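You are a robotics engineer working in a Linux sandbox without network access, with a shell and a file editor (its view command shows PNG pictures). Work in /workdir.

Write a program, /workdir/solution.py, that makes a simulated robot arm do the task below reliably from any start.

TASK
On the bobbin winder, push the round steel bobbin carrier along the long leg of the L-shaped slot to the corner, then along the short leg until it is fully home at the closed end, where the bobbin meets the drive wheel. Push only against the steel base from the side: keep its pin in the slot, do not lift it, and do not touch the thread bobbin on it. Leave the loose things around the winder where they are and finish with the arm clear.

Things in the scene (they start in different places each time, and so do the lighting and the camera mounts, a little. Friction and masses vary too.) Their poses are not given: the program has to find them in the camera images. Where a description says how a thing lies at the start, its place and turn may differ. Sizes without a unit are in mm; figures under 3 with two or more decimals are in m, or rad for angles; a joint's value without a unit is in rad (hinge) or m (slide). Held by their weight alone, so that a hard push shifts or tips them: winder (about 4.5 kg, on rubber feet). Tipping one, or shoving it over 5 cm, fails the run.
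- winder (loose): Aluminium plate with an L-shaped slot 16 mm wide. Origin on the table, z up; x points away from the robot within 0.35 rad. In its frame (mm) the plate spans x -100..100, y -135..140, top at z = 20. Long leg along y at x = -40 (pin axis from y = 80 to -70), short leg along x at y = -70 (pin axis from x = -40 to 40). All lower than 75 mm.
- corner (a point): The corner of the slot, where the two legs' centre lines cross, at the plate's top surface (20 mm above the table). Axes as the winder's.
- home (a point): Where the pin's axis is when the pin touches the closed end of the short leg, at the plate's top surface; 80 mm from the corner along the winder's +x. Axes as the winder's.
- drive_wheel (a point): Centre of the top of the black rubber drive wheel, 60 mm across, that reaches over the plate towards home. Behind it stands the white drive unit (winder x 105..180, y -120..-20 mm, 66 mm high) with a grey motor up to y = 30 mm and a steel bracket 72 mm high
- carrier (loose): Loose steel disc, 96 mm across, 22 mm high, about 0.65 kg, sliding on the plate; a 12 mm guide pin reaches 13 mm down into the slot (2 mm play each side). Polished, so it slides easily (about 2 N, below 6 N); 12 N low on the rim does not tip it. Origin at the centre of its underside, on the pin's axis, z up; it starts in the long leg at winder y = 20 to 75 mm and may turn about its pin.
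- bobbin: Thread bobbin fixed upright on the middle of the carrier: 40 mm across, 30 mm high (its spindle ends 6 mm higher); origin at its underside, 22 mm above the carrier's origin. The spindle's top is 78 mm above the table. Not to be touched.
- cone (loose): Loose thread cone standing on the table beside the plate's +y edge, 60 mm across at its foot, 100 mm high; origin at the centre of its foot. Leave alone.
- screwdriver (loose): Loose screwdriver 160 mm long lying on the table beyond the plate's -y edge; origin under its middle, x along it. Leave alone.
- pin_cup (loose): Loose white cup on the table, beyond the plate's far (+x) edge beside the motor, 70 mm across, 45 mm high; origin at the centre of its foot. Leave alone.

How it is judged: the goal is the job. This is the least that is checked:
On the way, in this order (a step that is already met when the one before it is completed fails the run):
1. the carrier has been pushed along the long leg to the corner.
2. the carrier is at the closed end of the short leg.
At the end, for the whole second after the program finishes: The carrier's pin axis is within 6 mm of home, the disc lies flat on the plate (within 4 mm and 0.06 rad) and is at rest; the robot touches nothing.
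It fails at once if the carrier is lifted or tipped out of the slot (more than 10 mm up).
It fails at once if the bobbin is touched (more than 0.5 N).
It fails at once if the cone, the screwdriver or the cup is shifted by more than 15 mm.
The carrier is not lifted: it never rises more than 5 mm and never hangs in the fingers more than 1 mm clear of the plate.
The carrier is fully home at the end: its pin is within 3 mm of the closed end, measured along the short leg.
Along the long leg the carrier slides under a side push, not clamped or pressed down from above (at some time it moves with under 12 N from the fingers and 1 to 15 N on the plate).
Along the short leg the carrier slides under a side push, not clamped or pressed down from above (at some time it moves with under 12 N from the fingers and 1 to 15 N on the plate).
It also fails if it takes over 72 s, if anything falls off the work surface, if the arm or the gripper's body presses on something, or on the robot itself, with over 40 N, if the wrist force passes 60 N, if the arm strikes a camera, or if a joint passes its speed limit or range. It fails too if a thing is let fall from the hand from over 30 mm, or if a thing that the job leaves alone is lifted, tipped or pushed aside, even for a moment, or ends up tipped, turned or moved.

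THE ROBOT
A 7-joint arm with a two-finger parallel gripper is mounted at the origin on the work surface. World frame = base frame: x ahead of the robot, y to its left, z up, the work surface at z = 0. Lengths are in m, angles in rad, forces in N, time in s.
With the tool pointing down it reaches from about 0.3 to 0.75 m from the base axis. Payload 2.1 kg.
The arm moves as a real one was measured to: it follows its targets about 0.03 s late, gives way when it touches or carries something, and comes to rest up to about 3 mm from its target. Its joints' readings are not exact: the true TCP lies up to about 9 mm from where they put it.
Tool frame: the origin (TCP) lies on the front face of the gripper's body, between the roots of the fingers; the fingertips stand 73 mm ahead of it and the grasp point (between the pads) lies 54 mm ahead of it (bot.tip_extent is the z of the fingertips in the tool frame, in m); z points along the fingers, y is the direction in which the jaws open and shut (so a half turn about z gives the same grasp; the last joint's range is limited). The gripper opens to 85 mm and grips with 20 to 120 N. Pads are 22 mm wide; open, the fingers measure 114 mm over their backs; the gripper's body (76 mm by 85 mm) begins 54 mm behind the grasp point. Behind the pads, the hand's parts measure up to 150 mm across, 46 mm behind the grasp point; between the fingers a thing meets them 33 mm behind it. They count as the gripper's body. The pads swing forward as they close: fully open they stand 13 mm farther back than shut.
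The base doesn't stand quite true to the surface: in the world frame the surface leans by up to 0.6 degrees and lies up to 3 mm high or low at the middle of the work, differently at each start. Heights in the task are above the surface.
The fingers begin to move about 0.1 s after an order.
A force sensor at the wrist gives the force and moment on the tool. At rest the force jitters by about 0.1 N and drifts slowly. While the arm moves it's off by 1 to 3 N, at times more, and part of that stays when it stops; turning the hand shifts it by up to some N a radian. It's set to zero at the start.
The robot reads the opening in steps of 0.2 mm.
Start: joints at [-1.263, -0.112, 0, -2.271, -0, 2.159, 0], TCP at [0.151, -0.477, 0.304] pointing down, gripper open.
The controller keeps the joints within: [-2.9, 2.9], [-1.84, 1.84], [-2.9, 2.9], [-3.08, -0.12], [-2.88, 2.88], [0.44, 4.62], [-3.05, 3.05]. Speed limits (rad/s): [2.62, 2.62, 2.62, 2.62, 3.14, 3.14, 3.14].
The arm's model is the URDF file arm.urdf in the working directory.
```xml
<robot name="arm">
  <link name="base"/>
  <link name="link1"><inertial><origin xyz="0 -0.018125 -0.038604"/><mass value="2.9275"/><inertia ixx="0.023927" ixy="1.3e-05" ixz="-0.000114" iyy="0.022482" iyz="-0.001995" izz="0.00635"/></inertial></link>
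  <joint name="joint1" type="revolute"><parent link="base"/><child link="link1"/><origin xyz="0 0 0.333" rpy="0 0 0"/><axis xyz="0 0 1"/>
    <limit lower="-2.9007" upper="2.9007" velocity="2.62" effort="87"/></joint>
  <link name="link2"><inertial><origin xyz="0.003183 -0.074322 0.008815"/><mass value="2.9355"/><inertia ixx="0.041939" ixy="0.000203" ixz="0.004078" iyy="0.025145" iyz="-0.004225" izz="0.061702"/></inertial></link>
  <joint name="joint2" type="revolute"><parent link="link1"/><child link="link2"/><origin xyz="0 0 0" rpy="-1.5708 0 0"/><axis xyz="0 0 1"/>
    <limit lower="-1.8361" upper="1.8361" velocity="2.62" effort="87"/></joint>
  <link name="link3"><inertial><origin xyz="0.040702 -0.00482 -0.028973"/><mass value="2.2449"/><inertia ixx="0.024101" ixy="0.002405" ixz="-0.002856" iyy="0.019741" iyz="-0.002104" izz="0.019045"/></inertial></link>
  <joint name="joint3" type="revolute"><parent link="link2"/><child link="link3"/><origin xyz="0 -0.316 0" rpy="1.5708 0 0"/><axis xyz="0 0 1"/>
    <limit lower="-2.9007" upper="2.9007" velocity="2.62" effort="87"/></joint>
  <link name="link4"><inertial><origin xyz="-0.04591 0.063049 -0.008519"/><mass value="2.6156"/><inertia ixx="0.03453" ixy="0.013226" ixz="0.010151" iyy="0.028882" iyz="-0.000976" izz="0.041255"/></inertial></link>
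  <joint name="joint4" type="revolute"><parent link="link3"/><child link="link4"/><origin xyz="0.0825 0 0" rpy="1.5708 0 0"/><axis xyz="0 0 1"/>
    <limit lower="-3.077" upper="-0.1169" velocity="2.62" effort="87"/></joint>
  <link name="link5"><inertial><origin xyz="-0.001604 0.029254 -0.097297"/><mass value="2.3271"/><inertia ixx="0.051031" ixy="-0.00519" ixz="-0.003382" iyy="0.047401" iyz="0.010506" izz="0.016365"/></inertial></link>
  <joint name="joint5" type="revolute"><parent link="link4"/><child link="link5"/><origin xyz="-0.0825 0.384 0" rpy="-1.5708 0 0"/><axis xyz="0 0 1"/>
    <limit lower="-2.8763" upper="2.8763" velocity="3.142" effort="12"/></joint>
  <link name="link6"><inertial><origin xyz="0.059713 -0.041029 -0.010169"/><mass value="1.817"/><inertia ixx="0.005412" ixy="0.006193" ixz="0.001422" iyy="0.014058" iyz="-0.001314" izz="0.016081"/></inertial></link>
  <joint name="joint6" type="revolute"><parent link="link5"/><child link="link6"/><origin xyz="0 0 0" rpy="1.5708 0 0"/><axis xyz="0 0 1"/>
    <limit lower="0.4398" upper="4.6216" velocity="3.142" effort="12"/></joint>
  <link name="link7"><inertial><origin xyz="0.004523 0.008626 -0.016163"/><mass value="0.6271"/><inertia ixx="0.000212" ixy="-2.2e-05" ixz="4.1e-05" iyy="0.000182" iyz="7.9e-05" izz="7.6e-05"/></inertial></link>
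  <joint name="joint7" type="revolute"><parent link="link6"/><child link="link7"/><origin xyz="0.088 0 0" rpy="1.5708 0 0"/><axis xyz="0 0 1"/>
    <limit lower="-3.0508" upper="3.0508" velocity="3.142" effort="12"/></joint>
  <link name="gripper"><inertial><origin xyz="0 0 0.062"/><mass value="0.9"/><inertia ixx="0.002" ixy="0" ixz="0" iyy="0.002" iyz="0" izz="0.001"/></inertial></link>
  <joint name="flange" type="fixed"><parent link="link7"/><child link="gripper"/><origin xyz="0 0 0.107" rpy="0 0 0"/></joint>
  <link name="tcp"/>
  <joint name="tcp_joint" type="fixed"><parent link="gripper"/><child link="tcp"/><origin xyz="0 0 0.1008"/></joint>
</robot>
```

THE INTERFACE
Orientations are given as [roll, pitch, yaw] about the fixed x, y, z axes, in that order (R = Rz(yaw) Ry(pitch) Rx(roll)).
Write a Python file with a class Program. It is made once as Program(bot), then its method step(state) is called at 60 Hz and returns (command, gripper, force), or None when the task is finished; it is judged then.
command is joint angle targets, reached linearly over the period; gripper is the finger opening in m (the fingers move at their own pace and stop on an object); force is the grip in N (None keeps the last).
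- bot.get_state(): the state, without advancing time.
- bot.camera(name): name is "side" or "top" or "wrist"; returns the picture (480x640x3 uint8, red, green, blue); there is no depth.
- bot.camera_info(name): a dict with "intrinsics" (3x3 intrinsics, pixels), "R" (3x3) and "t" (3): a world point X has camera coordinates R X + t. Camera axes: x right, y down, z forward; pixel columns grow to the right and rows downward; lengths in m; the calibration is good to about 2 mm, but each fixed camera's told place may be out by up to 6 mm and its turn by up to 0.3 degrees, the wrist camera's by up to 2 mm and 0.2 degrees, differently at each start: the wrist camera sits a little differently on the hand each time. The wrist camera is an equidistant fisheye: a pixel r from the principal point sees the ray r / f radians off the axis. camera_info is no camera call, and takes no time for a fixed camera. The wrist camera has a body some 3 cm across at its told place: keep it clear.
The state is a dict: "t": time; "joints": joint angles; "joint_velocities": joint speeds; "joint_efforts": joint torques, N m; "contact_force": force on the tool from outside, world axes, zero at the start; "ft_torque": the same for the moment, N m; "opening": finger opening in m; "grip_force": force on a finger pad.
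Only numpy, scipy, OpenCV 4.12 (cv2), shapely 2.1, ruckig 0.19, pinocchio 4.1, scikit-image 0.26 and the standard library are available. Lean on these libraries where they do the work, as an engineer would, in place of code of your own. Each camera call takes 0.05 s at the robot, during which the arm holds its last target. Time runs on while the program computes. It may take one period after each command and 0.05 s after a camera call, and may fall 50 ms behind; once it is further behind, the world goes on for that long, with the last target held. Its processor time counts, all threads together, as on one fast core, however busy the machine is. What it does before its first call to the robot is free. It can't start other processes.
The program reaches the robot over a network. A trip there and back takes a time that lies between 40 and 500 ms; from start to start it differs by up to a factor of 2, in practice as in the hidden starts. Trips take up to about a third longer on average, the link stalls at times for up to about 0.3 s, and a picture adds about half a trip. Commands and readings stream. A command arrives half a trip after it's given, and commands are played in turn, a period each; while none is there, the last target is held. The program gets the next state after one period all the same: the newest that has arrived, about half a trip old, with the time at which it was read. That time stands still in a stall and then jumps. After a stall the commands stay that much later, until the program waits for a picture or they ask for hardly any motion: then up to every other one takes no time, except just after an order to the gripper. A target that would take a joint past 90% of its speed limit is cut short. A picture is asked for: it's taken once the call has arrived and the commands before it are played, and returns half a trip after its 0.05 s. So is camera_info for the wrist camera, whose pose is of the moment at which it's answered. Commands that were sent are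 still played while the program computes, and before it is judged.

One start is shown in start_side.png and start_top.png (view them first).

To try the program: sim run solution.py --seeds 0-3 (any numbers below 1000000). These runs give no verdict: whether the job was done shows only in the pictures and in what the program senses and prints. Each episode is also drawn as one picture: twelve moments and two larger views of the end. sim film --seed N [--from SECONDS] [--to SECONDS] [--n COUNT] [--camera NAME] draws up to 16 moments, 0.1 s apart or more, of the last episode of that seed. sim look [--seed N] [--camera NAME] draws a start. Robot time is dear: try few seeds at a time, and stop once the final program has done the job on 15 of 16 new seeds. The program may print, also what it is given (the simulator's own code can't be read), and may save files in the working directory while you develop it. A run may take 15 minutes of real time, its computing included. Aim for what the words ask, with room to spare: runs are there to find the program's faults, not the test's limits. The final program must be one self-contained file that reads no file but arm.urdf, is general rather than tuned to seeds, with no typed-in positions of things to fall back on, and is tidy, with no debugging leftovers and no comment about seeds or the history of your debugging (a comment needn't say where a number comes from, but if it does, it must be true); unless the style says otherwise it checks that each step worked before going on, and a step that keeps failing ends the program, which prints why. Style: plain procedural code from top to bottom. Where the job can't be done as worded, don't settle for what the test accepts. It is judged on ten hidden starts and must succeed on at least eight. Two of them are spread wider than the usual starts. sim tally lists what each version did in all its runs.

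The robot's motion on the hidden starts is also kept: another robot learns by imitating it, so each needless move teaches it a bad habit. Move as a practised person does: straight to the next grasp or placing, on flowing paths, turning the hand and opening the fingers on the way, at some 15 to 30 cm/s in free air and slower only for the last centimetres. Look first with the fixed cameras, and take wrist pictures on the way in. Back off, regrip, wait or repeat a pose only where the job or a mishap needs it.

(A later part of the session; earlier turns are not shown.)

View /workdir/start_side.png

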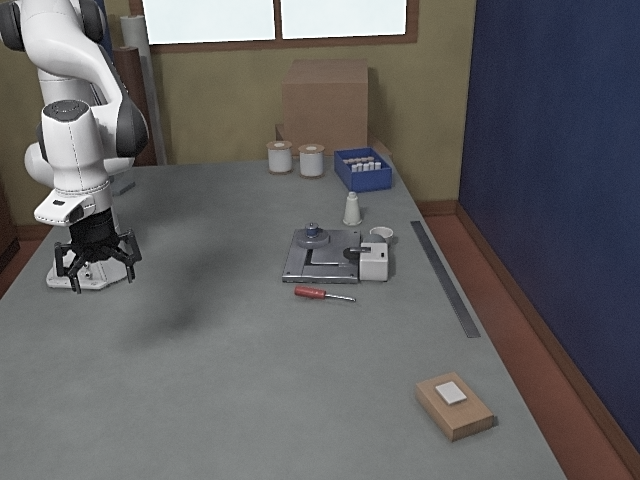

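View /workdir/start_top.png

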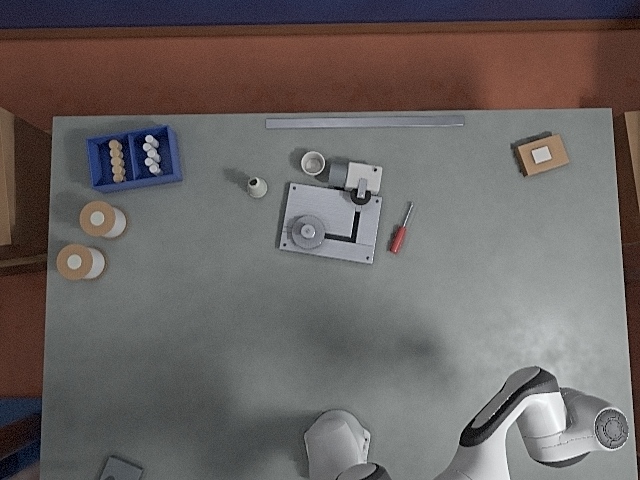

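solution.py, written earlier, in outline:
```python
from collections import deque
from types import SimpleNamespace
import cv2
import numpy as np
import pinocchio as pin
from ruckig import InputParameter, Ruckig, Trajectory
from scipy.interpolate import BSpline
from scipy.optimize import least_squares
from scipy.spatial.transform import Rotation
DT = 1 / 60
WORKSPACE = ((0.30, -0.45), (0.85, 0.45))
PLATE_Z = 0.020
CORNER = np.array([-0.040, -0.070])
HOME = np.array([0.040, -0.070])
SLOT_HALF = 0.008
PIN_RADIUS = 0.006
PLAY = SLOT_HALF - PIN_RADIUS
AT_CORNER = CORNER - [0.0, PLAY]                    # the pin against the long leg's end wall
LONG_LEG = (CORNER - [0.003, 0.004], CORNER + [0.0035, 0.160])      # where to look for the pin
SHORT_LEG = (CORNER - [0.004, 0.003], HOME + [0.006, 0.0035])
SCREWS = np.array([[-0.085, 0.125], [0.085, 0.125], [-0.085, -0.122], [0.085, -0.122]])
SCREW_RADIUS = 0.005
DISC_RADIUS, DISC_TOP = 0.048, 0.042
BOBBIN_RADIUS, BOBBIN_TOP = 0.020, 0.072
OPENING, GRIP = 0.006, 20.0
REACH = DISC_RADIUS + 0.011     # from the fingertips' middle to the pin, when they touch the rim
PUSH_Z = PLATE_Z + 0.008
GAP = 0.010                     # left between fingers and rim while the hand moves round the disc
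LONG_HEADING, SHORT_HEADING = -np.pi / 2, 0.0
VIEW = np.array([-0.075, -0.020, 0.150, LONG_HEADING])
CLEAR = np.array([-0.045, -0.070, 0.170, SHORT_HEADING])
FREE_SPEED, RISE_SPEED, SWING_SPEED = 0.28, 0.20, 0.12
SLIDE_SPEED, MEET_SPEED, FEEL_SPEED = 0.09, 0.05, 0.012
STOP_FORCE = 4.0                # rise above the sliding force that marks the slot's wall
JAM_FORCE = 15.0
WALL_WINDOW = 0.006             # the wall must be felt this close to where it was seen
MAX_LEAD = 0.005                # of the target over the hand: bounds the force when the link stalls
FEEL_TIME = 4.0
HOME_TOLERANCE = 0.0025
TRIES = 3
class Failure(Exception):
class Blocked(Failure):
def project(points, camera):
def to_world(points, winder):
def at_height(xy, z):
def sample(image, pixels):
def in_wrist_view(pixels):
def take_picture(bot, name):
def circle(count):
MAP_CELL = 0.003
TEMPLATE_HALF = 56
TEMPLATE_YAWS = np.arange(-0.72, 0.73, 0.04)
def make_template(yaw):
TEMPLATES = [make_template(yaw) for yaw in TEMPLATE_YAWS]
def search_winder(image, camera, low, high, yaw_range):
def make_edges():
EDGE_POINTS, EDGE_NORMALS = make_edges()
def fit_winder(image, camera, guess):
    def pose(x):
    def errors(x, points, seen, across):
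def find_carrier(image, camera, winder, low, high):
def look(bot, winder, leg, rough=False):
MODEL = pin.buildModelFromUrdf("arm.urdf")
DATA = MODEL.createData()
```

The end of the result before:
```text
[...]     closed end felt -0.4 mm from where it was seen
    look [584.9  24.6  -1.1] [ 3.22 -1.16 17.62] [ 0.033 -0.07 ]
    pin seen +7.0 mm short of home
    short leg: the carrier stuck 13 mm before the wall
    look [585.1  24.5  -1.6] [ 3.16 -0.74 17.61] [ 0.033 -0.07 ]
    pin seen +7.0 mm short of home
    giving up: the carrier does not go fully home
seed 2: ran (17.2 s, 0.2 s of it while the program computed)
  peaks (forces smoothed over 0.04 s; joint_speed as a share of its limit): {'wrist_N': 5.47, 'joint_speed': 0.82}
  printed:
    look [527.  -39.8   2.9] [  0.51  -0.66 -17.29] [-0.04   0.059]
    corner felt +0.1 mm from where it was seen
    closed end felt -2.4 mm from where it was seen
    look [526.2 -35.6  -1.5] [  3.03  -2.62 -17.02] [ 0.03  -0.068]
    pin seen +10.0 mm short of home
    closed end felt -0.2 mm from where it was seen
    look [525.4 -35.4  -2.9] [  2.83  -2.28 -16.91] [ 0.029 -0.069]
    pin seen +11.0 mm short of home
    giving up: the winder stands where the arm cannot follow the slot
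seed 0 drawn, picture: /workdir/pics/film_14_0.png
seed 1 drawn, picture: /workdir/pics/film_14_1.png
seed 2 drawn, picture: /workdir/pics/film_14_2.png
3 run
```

```bash
cd /workdir; cat > dev/show.py <<'E'
import sys;sys.path.insert(0,'.')
import pickle,glob,numpy as np,cv2
from solution import *
fs=sorted(glob.glob('data/r_*'))[-int(sys.argv[1]):];rows=[]
for f in fs:
    d=pickle.load(open(f,'rb'));W=[p for p in d['pics'] if p[0]=='wrist'];r=[]
    for (n,im,cam),(H,c) in list(zip(W,d['looks']))[:2]:
        im=(im-10).astype(np.uint8)[...,::-1].copy();w=pin.SE3(H)
        pts=np.vstack([EDGE_POINTS,at_height(c+.048*circle(60),.042),at_height(c+.02*circle(30),.072)])
        for u in project(to_world(pts,w),cam):
            if 0<=u[0]<639 and 0<=u[1]<479: im[int(round(u[1])),int(round(u[0]))]=(0,0,255) if in_wrist_view(u) else (255,255,0)
        r.append(cv2.resize(im[:400,:560],None,fx=1.5,fy=1.5,interpolation=cv2.INTER_NEAREST))
    rows.append(np.hstack(r))
cv2.imwrite('pics/w.png',np.vstack(rows))
E
python3 dev/show.py 3; python3 -c "import matplotlib; print(matplotlib.__version__)"
```

View /workdir/pics/w.png

View /workdir/pics/film_14_1.png

```text
Traceback (most recent call last):
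  File "<string>", line 1, in <module>
    import matplotlib; print(matplotlib.__version__)
    ^^^^^^^^^^^^^^^^^
ModuleNotFoundError: No module named 'matplotlib'
```

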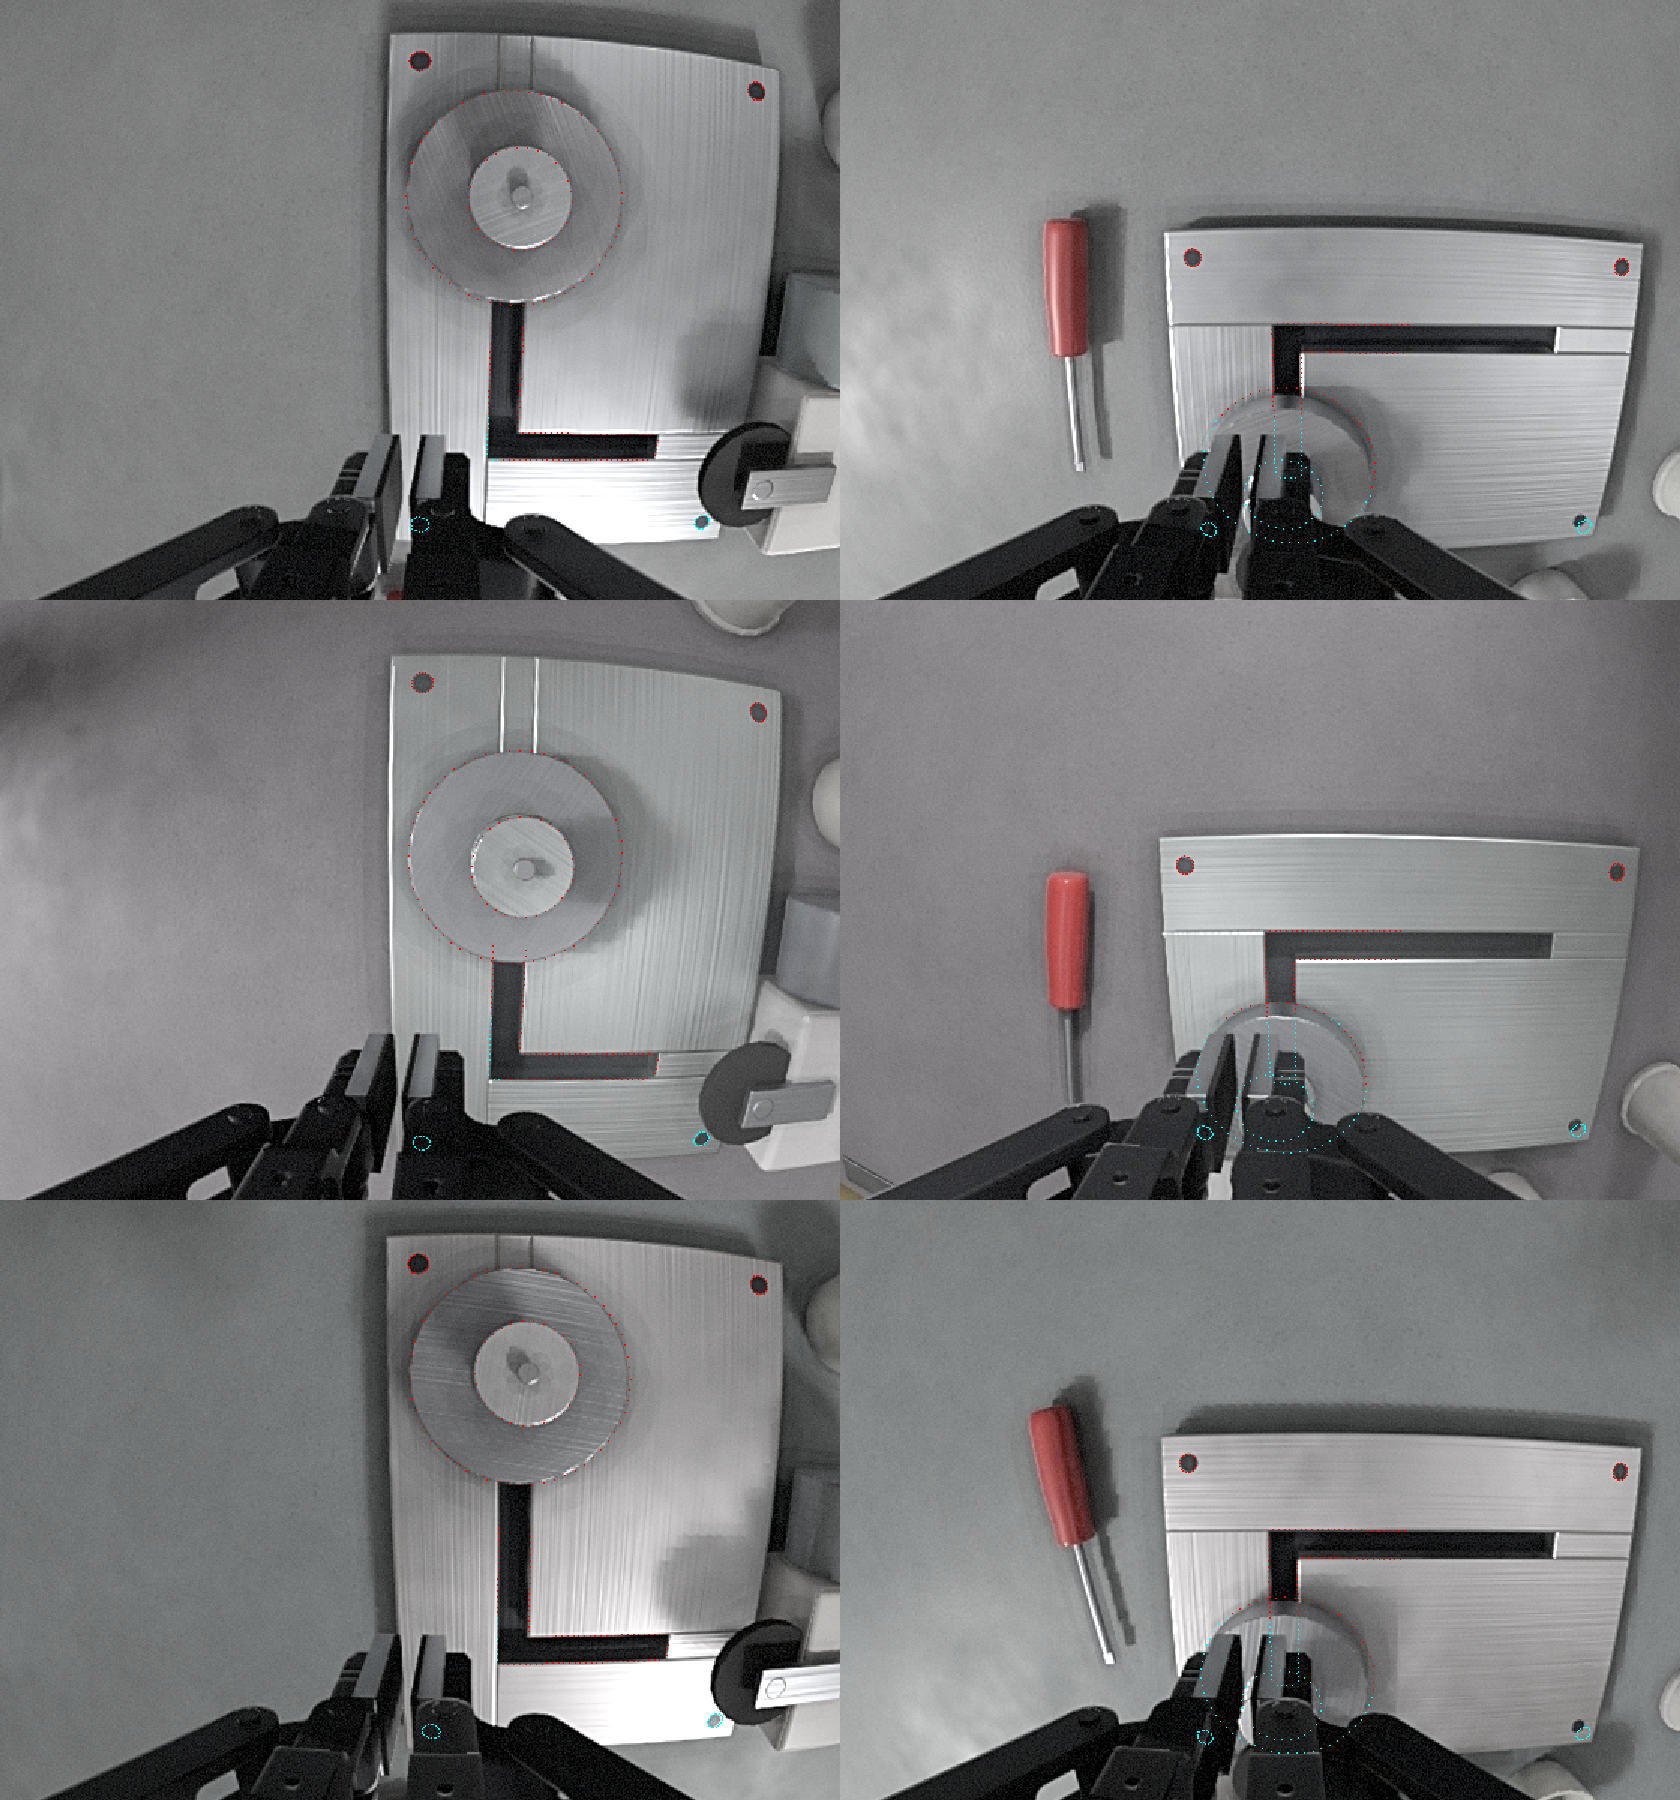

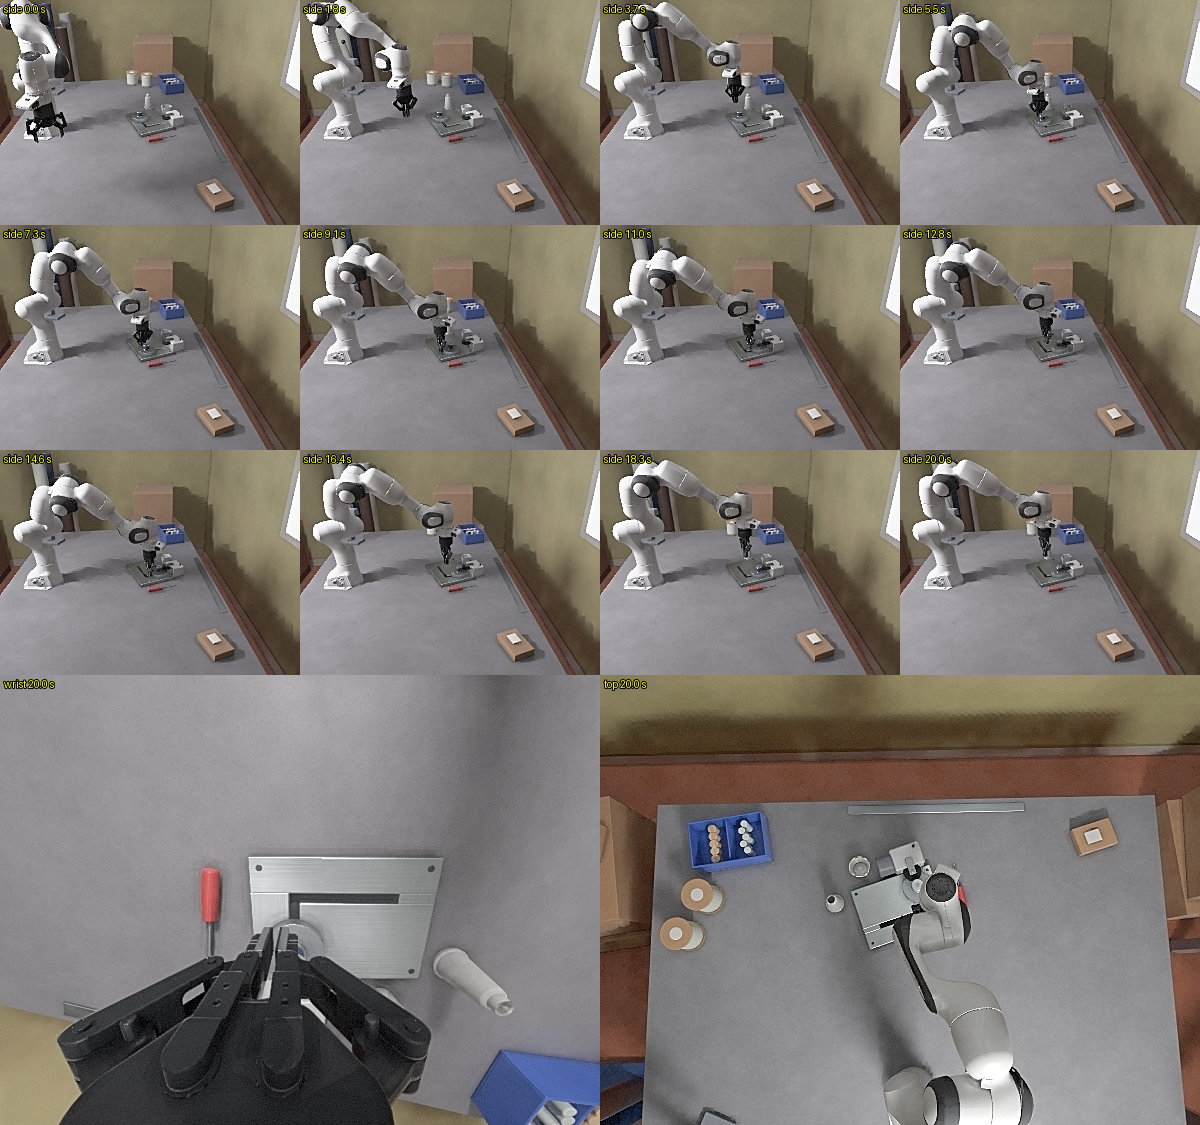

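```bash
cd /workdir; cat > dev/cal4.py <<'E'
import sys;sys.path.insert(0,'.')
import pickle,glob,time,numpy as np,cv2
from solution import *
np.set_printoptions(precision=2,suppress=True,linewidth=150)
P=list(EDGE_POINTS);Nn=list(EDGE_NORMALS);ID=[-1]*(len(P)-80)+list(np.repeat(range(4),20))
def add(p,n,i):P.append(p);Nn.append(n);ID.append(i)
for y in np.arange(-.13,.137,.006):
    add([-.1,y,.02],[1,0,0],4)
    if y>.03 or y<-.12:add([.1,y,.02],[-1,0,0],4)
for x in np.arange(-.095,.097,.006):
    add([x,.14,.02],[0,-1,0],4);add([x,-.135,.02],[0,1,0],4)
for y in np.arange(0,.08,.004): add([-.048,y,.02],[-1,0,0],-1);add([-.032,y,.02],[1,0,0],-1)
P=np.array(P);Nn=np.array(Nn,float);ID=np.array(ID)
V=[]
for f in sorted(glob.glob('data/r_*'))[:3]:
    d=pickle.load(open(f,'rb'));W=[p for p in d['pics'] if p[0]=='wrist']
    for (n,im,cam),(H,c) in list(zip(W,d['looks']))[:2]:
        V.append((cv2.GaussianBlur(im.mean(-1)/100,(0,0),.7),cam,pin.SE3(H),im))
def mod(k):
    X=P.copy()
    for s in range(4):X[ID==s,:2]+=k[2*s:2*s+2]
    X[ID==4]+=k[8]*Nn[ID==4];X[ID==-1]+=k[9]*Nn[ID==-1]
    return X
def pr(X,i,x,k):
    _,cam,p0,_=V[i];u=project(to_world(X,p0*pin.SE3(pin.exp3(x[6*i+3:6*i+6]),x[6*i:6*i+3])),cam)
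    c=cam['intrinsics'][:2,2];dd=u-c;r2=(dd**2).sum(-1,keepdims=True)/374**2
    return c+dd*(1+k[10]+k[11]*r2)
for free in (list(range(8)),list(range(10)),list(range(12))):
    x=np.zeros(6*len(V)+len(free))
    def K(x):
        k=np.zeros(12);k[free]=x[6*len(V):];return k
    for span in(.005,.004,.003,.002,.002):
        obs=[]
        for i,(g,cam,_,_) in enumerate(V):
            l=mod(K(x))[:,None]+np.linspace(-span,span,61)[:,None]*Nn[:,None];q=lambda X:pr(X,i,x,K(x))
            px=q(l);r=sample(g,q(l+.0007*Nn[:,None]))-sample(g,q(l-.0007*Nn[:,None]))
            ok=(r.max(1)>.15)&(in_wrist_view(px).all(1)|((px[:,30,0]>440)&(px[:,30,1]<360)));a=px[ok,-1]-px[ok,0];a/=np.linalg.norm(a,axis=1)[:,None]
            obs.append((ok,px[ok,r[ok].argmax(1)],a))
        fit=least_squares(lambda x:np.concatenate([((pr(mod(K(x))[p],i,x,K(x))-s)*a).sum(1) for i,(p,s,a) in enumerate(obs)]),x,loss='soft_l1',f_scale=.5,max_nfev=20);x=fit.x
    print((SCREWS+K(x)[:8].reshape(4,2)).ravel()*1e3,K(x)[8:]*1e3,np.median(abs(fit.fun)),fit.cost)
    for i in range(len(V)):
        p=V[i][2]*pin.SE3(pin.exp3(x[6*i+3:6*i+6]),x[6*i:6*i+3]);print('   ',p.translation*1e3,np.degrees(pin.rpy.matrixToRpy(p.rotation)))
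E
python3 dev/cal4.py
cat > dev/plot.py <<'E'
import pickle,glob,numpy as np,cv2,sys
fs=sorted(glob.glob('data/r_*'))[-int(sys.argv[1]):];rows=[]
def panel(t,Y,lo,hi,name,h=170):
    im=np.full((h,1800,3),255,np.uint8);f=lambda y:(h-1)*(hi-y)/(hi-lo)
    for v in np.linspace(lo,hi,5):cv2.line(im,(0,int(f(v))),(1800,int(f(v))),(220,)*3);cv2.putText(im,'%g'%v,(0,int(f(v))),0,.4,(0,0,0))
    for s in range(20):cv2.line(im,(s*120,0),(s*120,h),(230,)*3)
    for y,c in zip(Y.T,[(0,0,255),(0,150,0),(255,0,0),(0,0,0)]):cv2.polylines(im,[np.c_[t*120,f(y)].astype(np.int32)],False,c)
    cv2.putText(im,name,(40,14),0,.5,(0,0,0));return im
for f in fs:
    S=np.array(pickle.load(open(f,'rb'))['steps']);t=np.arange(len(S))/60
    rows+=[panel(t,S[:,9:12],-10,10,'force'),panel(t,(S[:,1:4]-S[:,5:8])*1e3,-6,6,'cmd-meas mm'),panel(t[1:],np.c_[np.linalg.norm(np.diff(S[:,1:4],axis=0),axis=1)*600,abs(np.diff(S[:,12:],axis=0)).max(1)*60,S[1:,7]*100],0,4,'speed dm/s, max qd, z cm')]
cv2.imwrite('pics/plot.png',np.vstack(rows))
E
python3 dev/plot.py 3
```

View /workdir/pics/plot.png

```text
[ -84.99  125.88   85.71  125.82  -84.85 -120.22   85.54 -122.6 ] [0. 0. 0. 0.] 0.24720528551742627 95.01925109400185
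    [526.88 -40.2    1.77] [  0.63  -0.68 -17.25]
    [524.48 -36.04  -0.65] [ -0.23  -0.27 -17.27]
    [584.9   22.43   2.88] [-0.02 -0.3  17.21]
    [583.94  23.42   0.13] [ 0.84  0.23 17.28]
    [ 468.69 -137.68    5.44] [  0.33  -0.43 -20.07]
    [ 468.56 -136.29    4.6 ] [  0.22  -0.59 -20.09]
[ -85.07  125.98   85.8   125.97  -84.94 -120.31   85.6  -122.63] [-0.13 -0.03  0.    0.  ] 0.24589970078440904 94.37152854148559
    [526.9  -40.28   1.56] [  0.61  -0.67 -17.25]
    [524.59 -36.04  -1.03] [ -0.16  -0.25 -17.27]
    [584.98  22.36   2.7 ] [-0.07 -0.3  17.21]
    [584.04  23.48  -0.31] [ 0.97  0.27 17.3 ]
    [ 468.69 -137.77    5.24] [  0.33  -0.41 -20.06]
    [ 468.68 -136.33    4.16] [  0.33  -0.56 -20.07]
[ -84.94  125.77   85.88  125.99  -84.92 -120.08   85.58 -122.54] [  0.02  -0.05 -11.01 -10.64] 0.2362746360828345 90.50091552438107
    [527.4  -38.86   6.07] [  0.69  -1.17 -17.23]
    [523.34 -35.49   3.69] [  0.3   -0.23 -17.13]
    [584.6   23.75   7.06] [ 0.03 -0.87 17.25]
    [582.67  23.24   4.52] [ 1.3   0.26 17.41]
    [ 469.32 -136.36    9.72] [  0.38  -1.01 -20.05]
    [ 467.45 -135.66    9.01] [  0.68  -0.58 -19.96]
```

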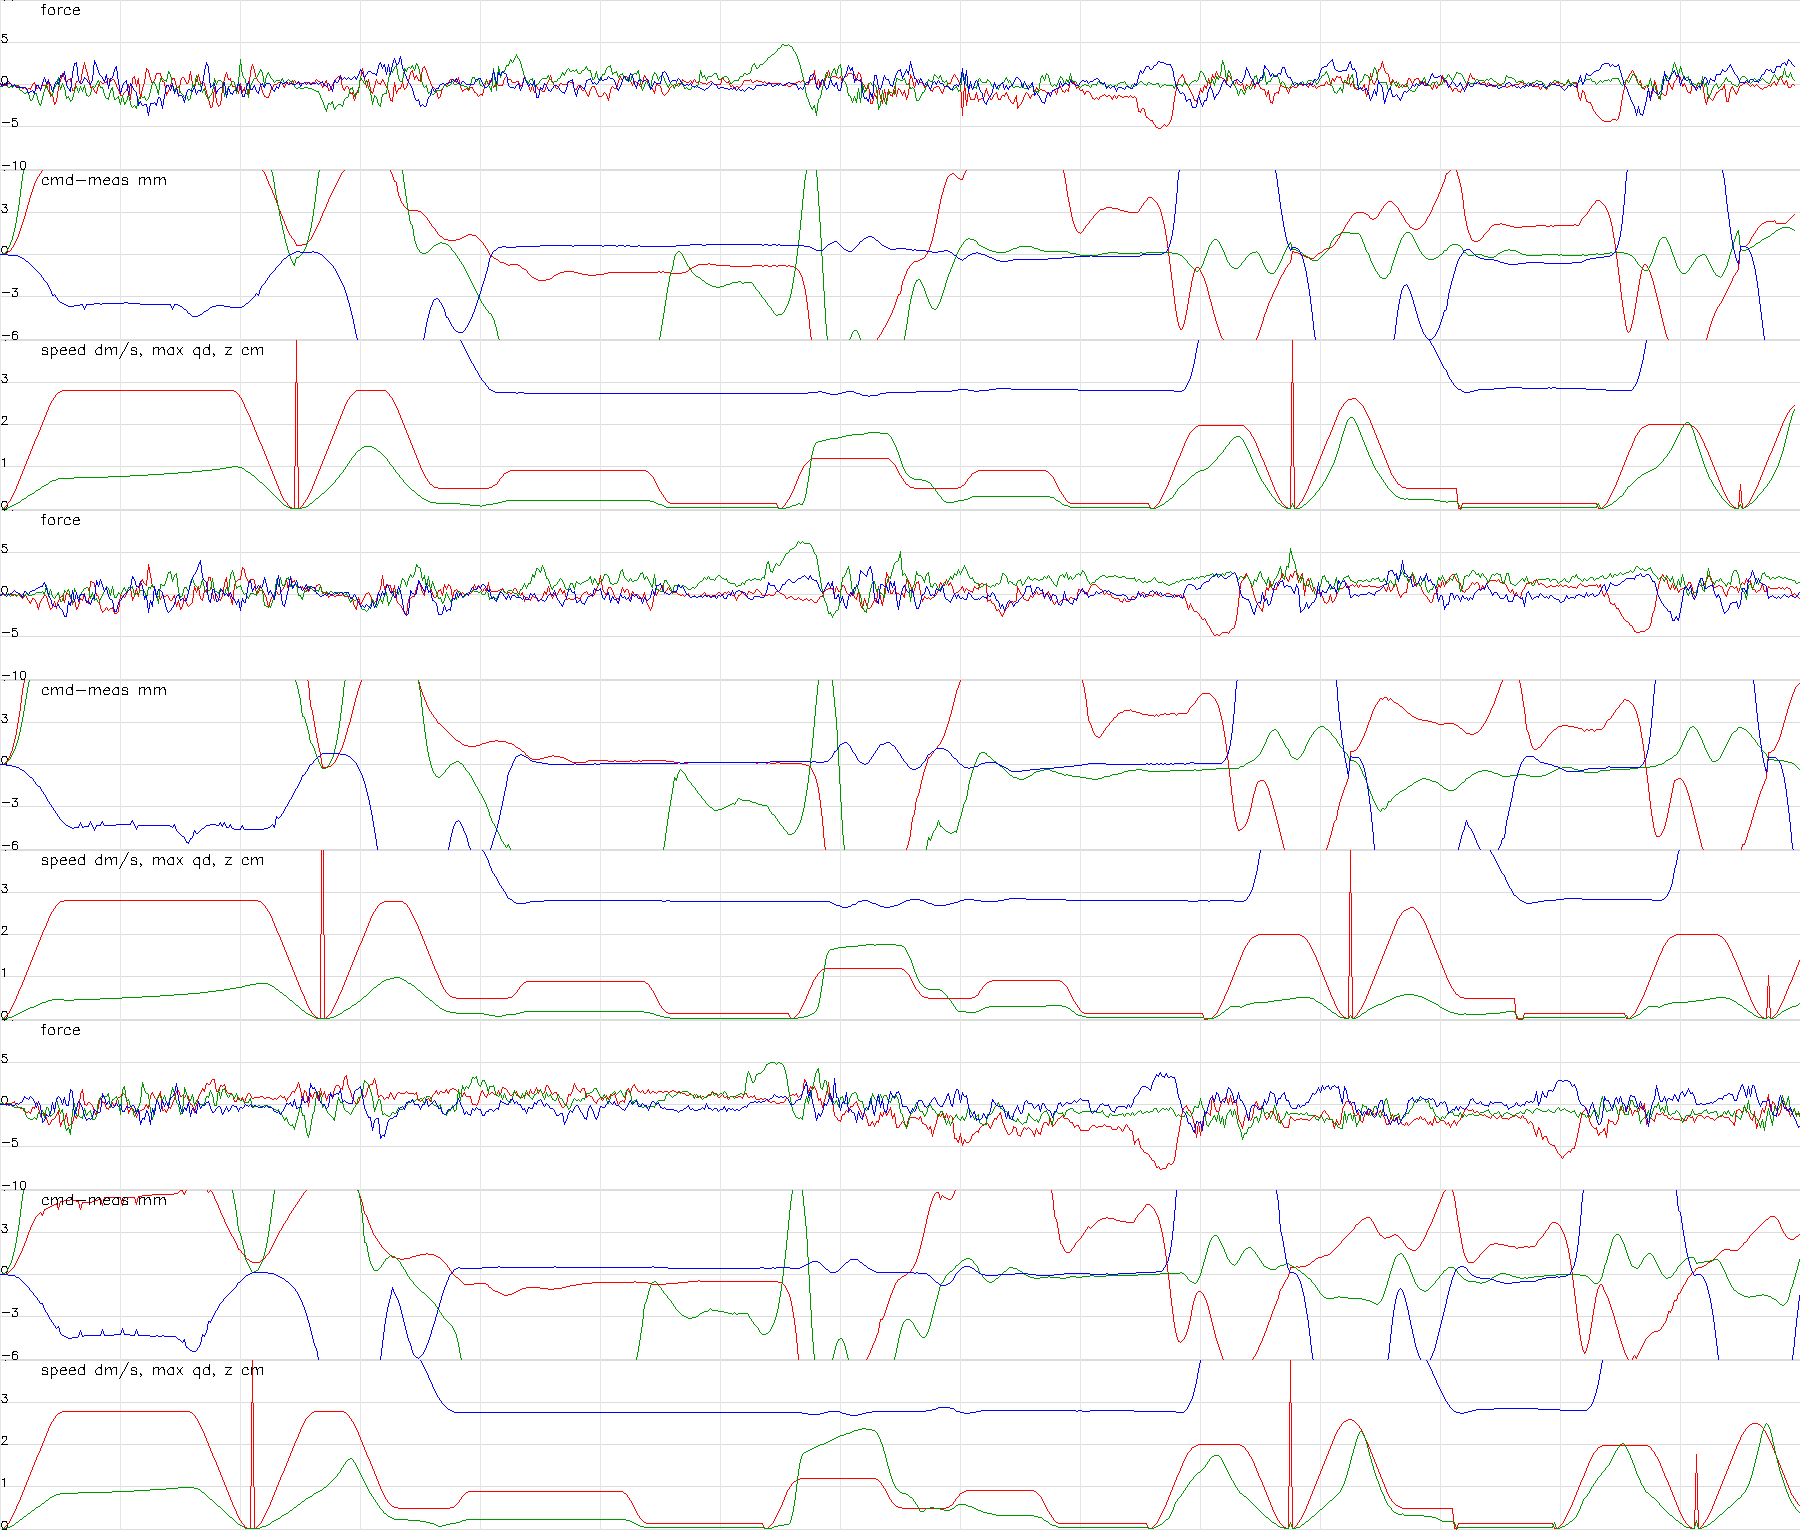

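```bash
cd /workdir; python3 - <<'E'
import pickle,glob,numpy as np
np.set_printoptions(precision=2,suppress=True,linewidth=150)
S=np.array(pickle.load(open(sorted(glob.glob('data/r_*'))[-1],'rb'))['steps'])
print(S[:700:25,12:])
E
```

```text
[[-1.26 -0.11  0.   -2.27 -0.    2.16  0.  ]
 [-1.23 -0.18  0.05 -2.37  0.01  2.19  0.14]
 [-1.15 -0.32  0.19 -2.56  0.08  2.25  0.49]
 [-1.05 -0.38  0.37 -2.67  0.18  2.3   0.86]
 [-0.97 -0.35  0.58 -2.67  0.27  2.36  1.26]
 [-0.95 -0.31  0.67 -2.65  0.28  2.38  1.42]
 [-0.93 -0.27  0.74 -2.61  0.27  2.39  1.53]
 [-0.94  0.05  0.93 -2.49 -0.07  2.52  1.97]
 [-0.83  0.27  0.8  -2.46 -0.38  2.61  2.21]
 [-0.82  0.3   0.75 -2.46 -0.44  2.65  2.23]
 [-0.89  0.27  0.76 -2.5  -0.41  2.67  2.14]
 [-0.97  0.24  0.76 -2.53 -0.38  2.68  2.04]
 [-1.04  0.23  0.75 -2.55 -0.36  2.69  1.94]
 [-1.09  0.22  0.74 -2.56 -0.35  2.7   1.87]
 [-1.1   0.22  0.74 -2.56 -0.35  2.7   1.86]
 [-1.11  0.21  0.74 -2.56 -0.34  2.7   1.85]
 [-1.12  0.2   0.78 -2.59 -0.34  2.71  1.77]
 [-1.37  0.09  0.99 -2.74 -0.21  2.78  0.92]
 [-1.51  0.02  1.07 -2.79 -0.06  2.8   0.12]
 [-1.52  0.08  1.02 -2.75 -0.2   2.78  0.04]
 [-1.41  0.2   0.9  -2.62 -0.39  2.72  0.19]
 [-1.33  0.29  0.83 -2.51 -0.47  2.66  0.25]
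 [-1.32  0.3   0.82 -2.49 -0.48  2.65  0.26]
 [-1.31  0.31  0.82 -2.47 -0.49  2.64  0.27]
 [-1.46  0.14  1.   -2.52 -0.23  2.59  0.08]
 [-1.41 -0.25  0.98 -2.52  0.3   2.35 -0.31]
 [-1.37 -0.33  0.93 -2.51  0.35  2.28 -0.35]
 [-1.49 -0.09  1.07 -2.56  0.14  2.52 -0.19]]
```

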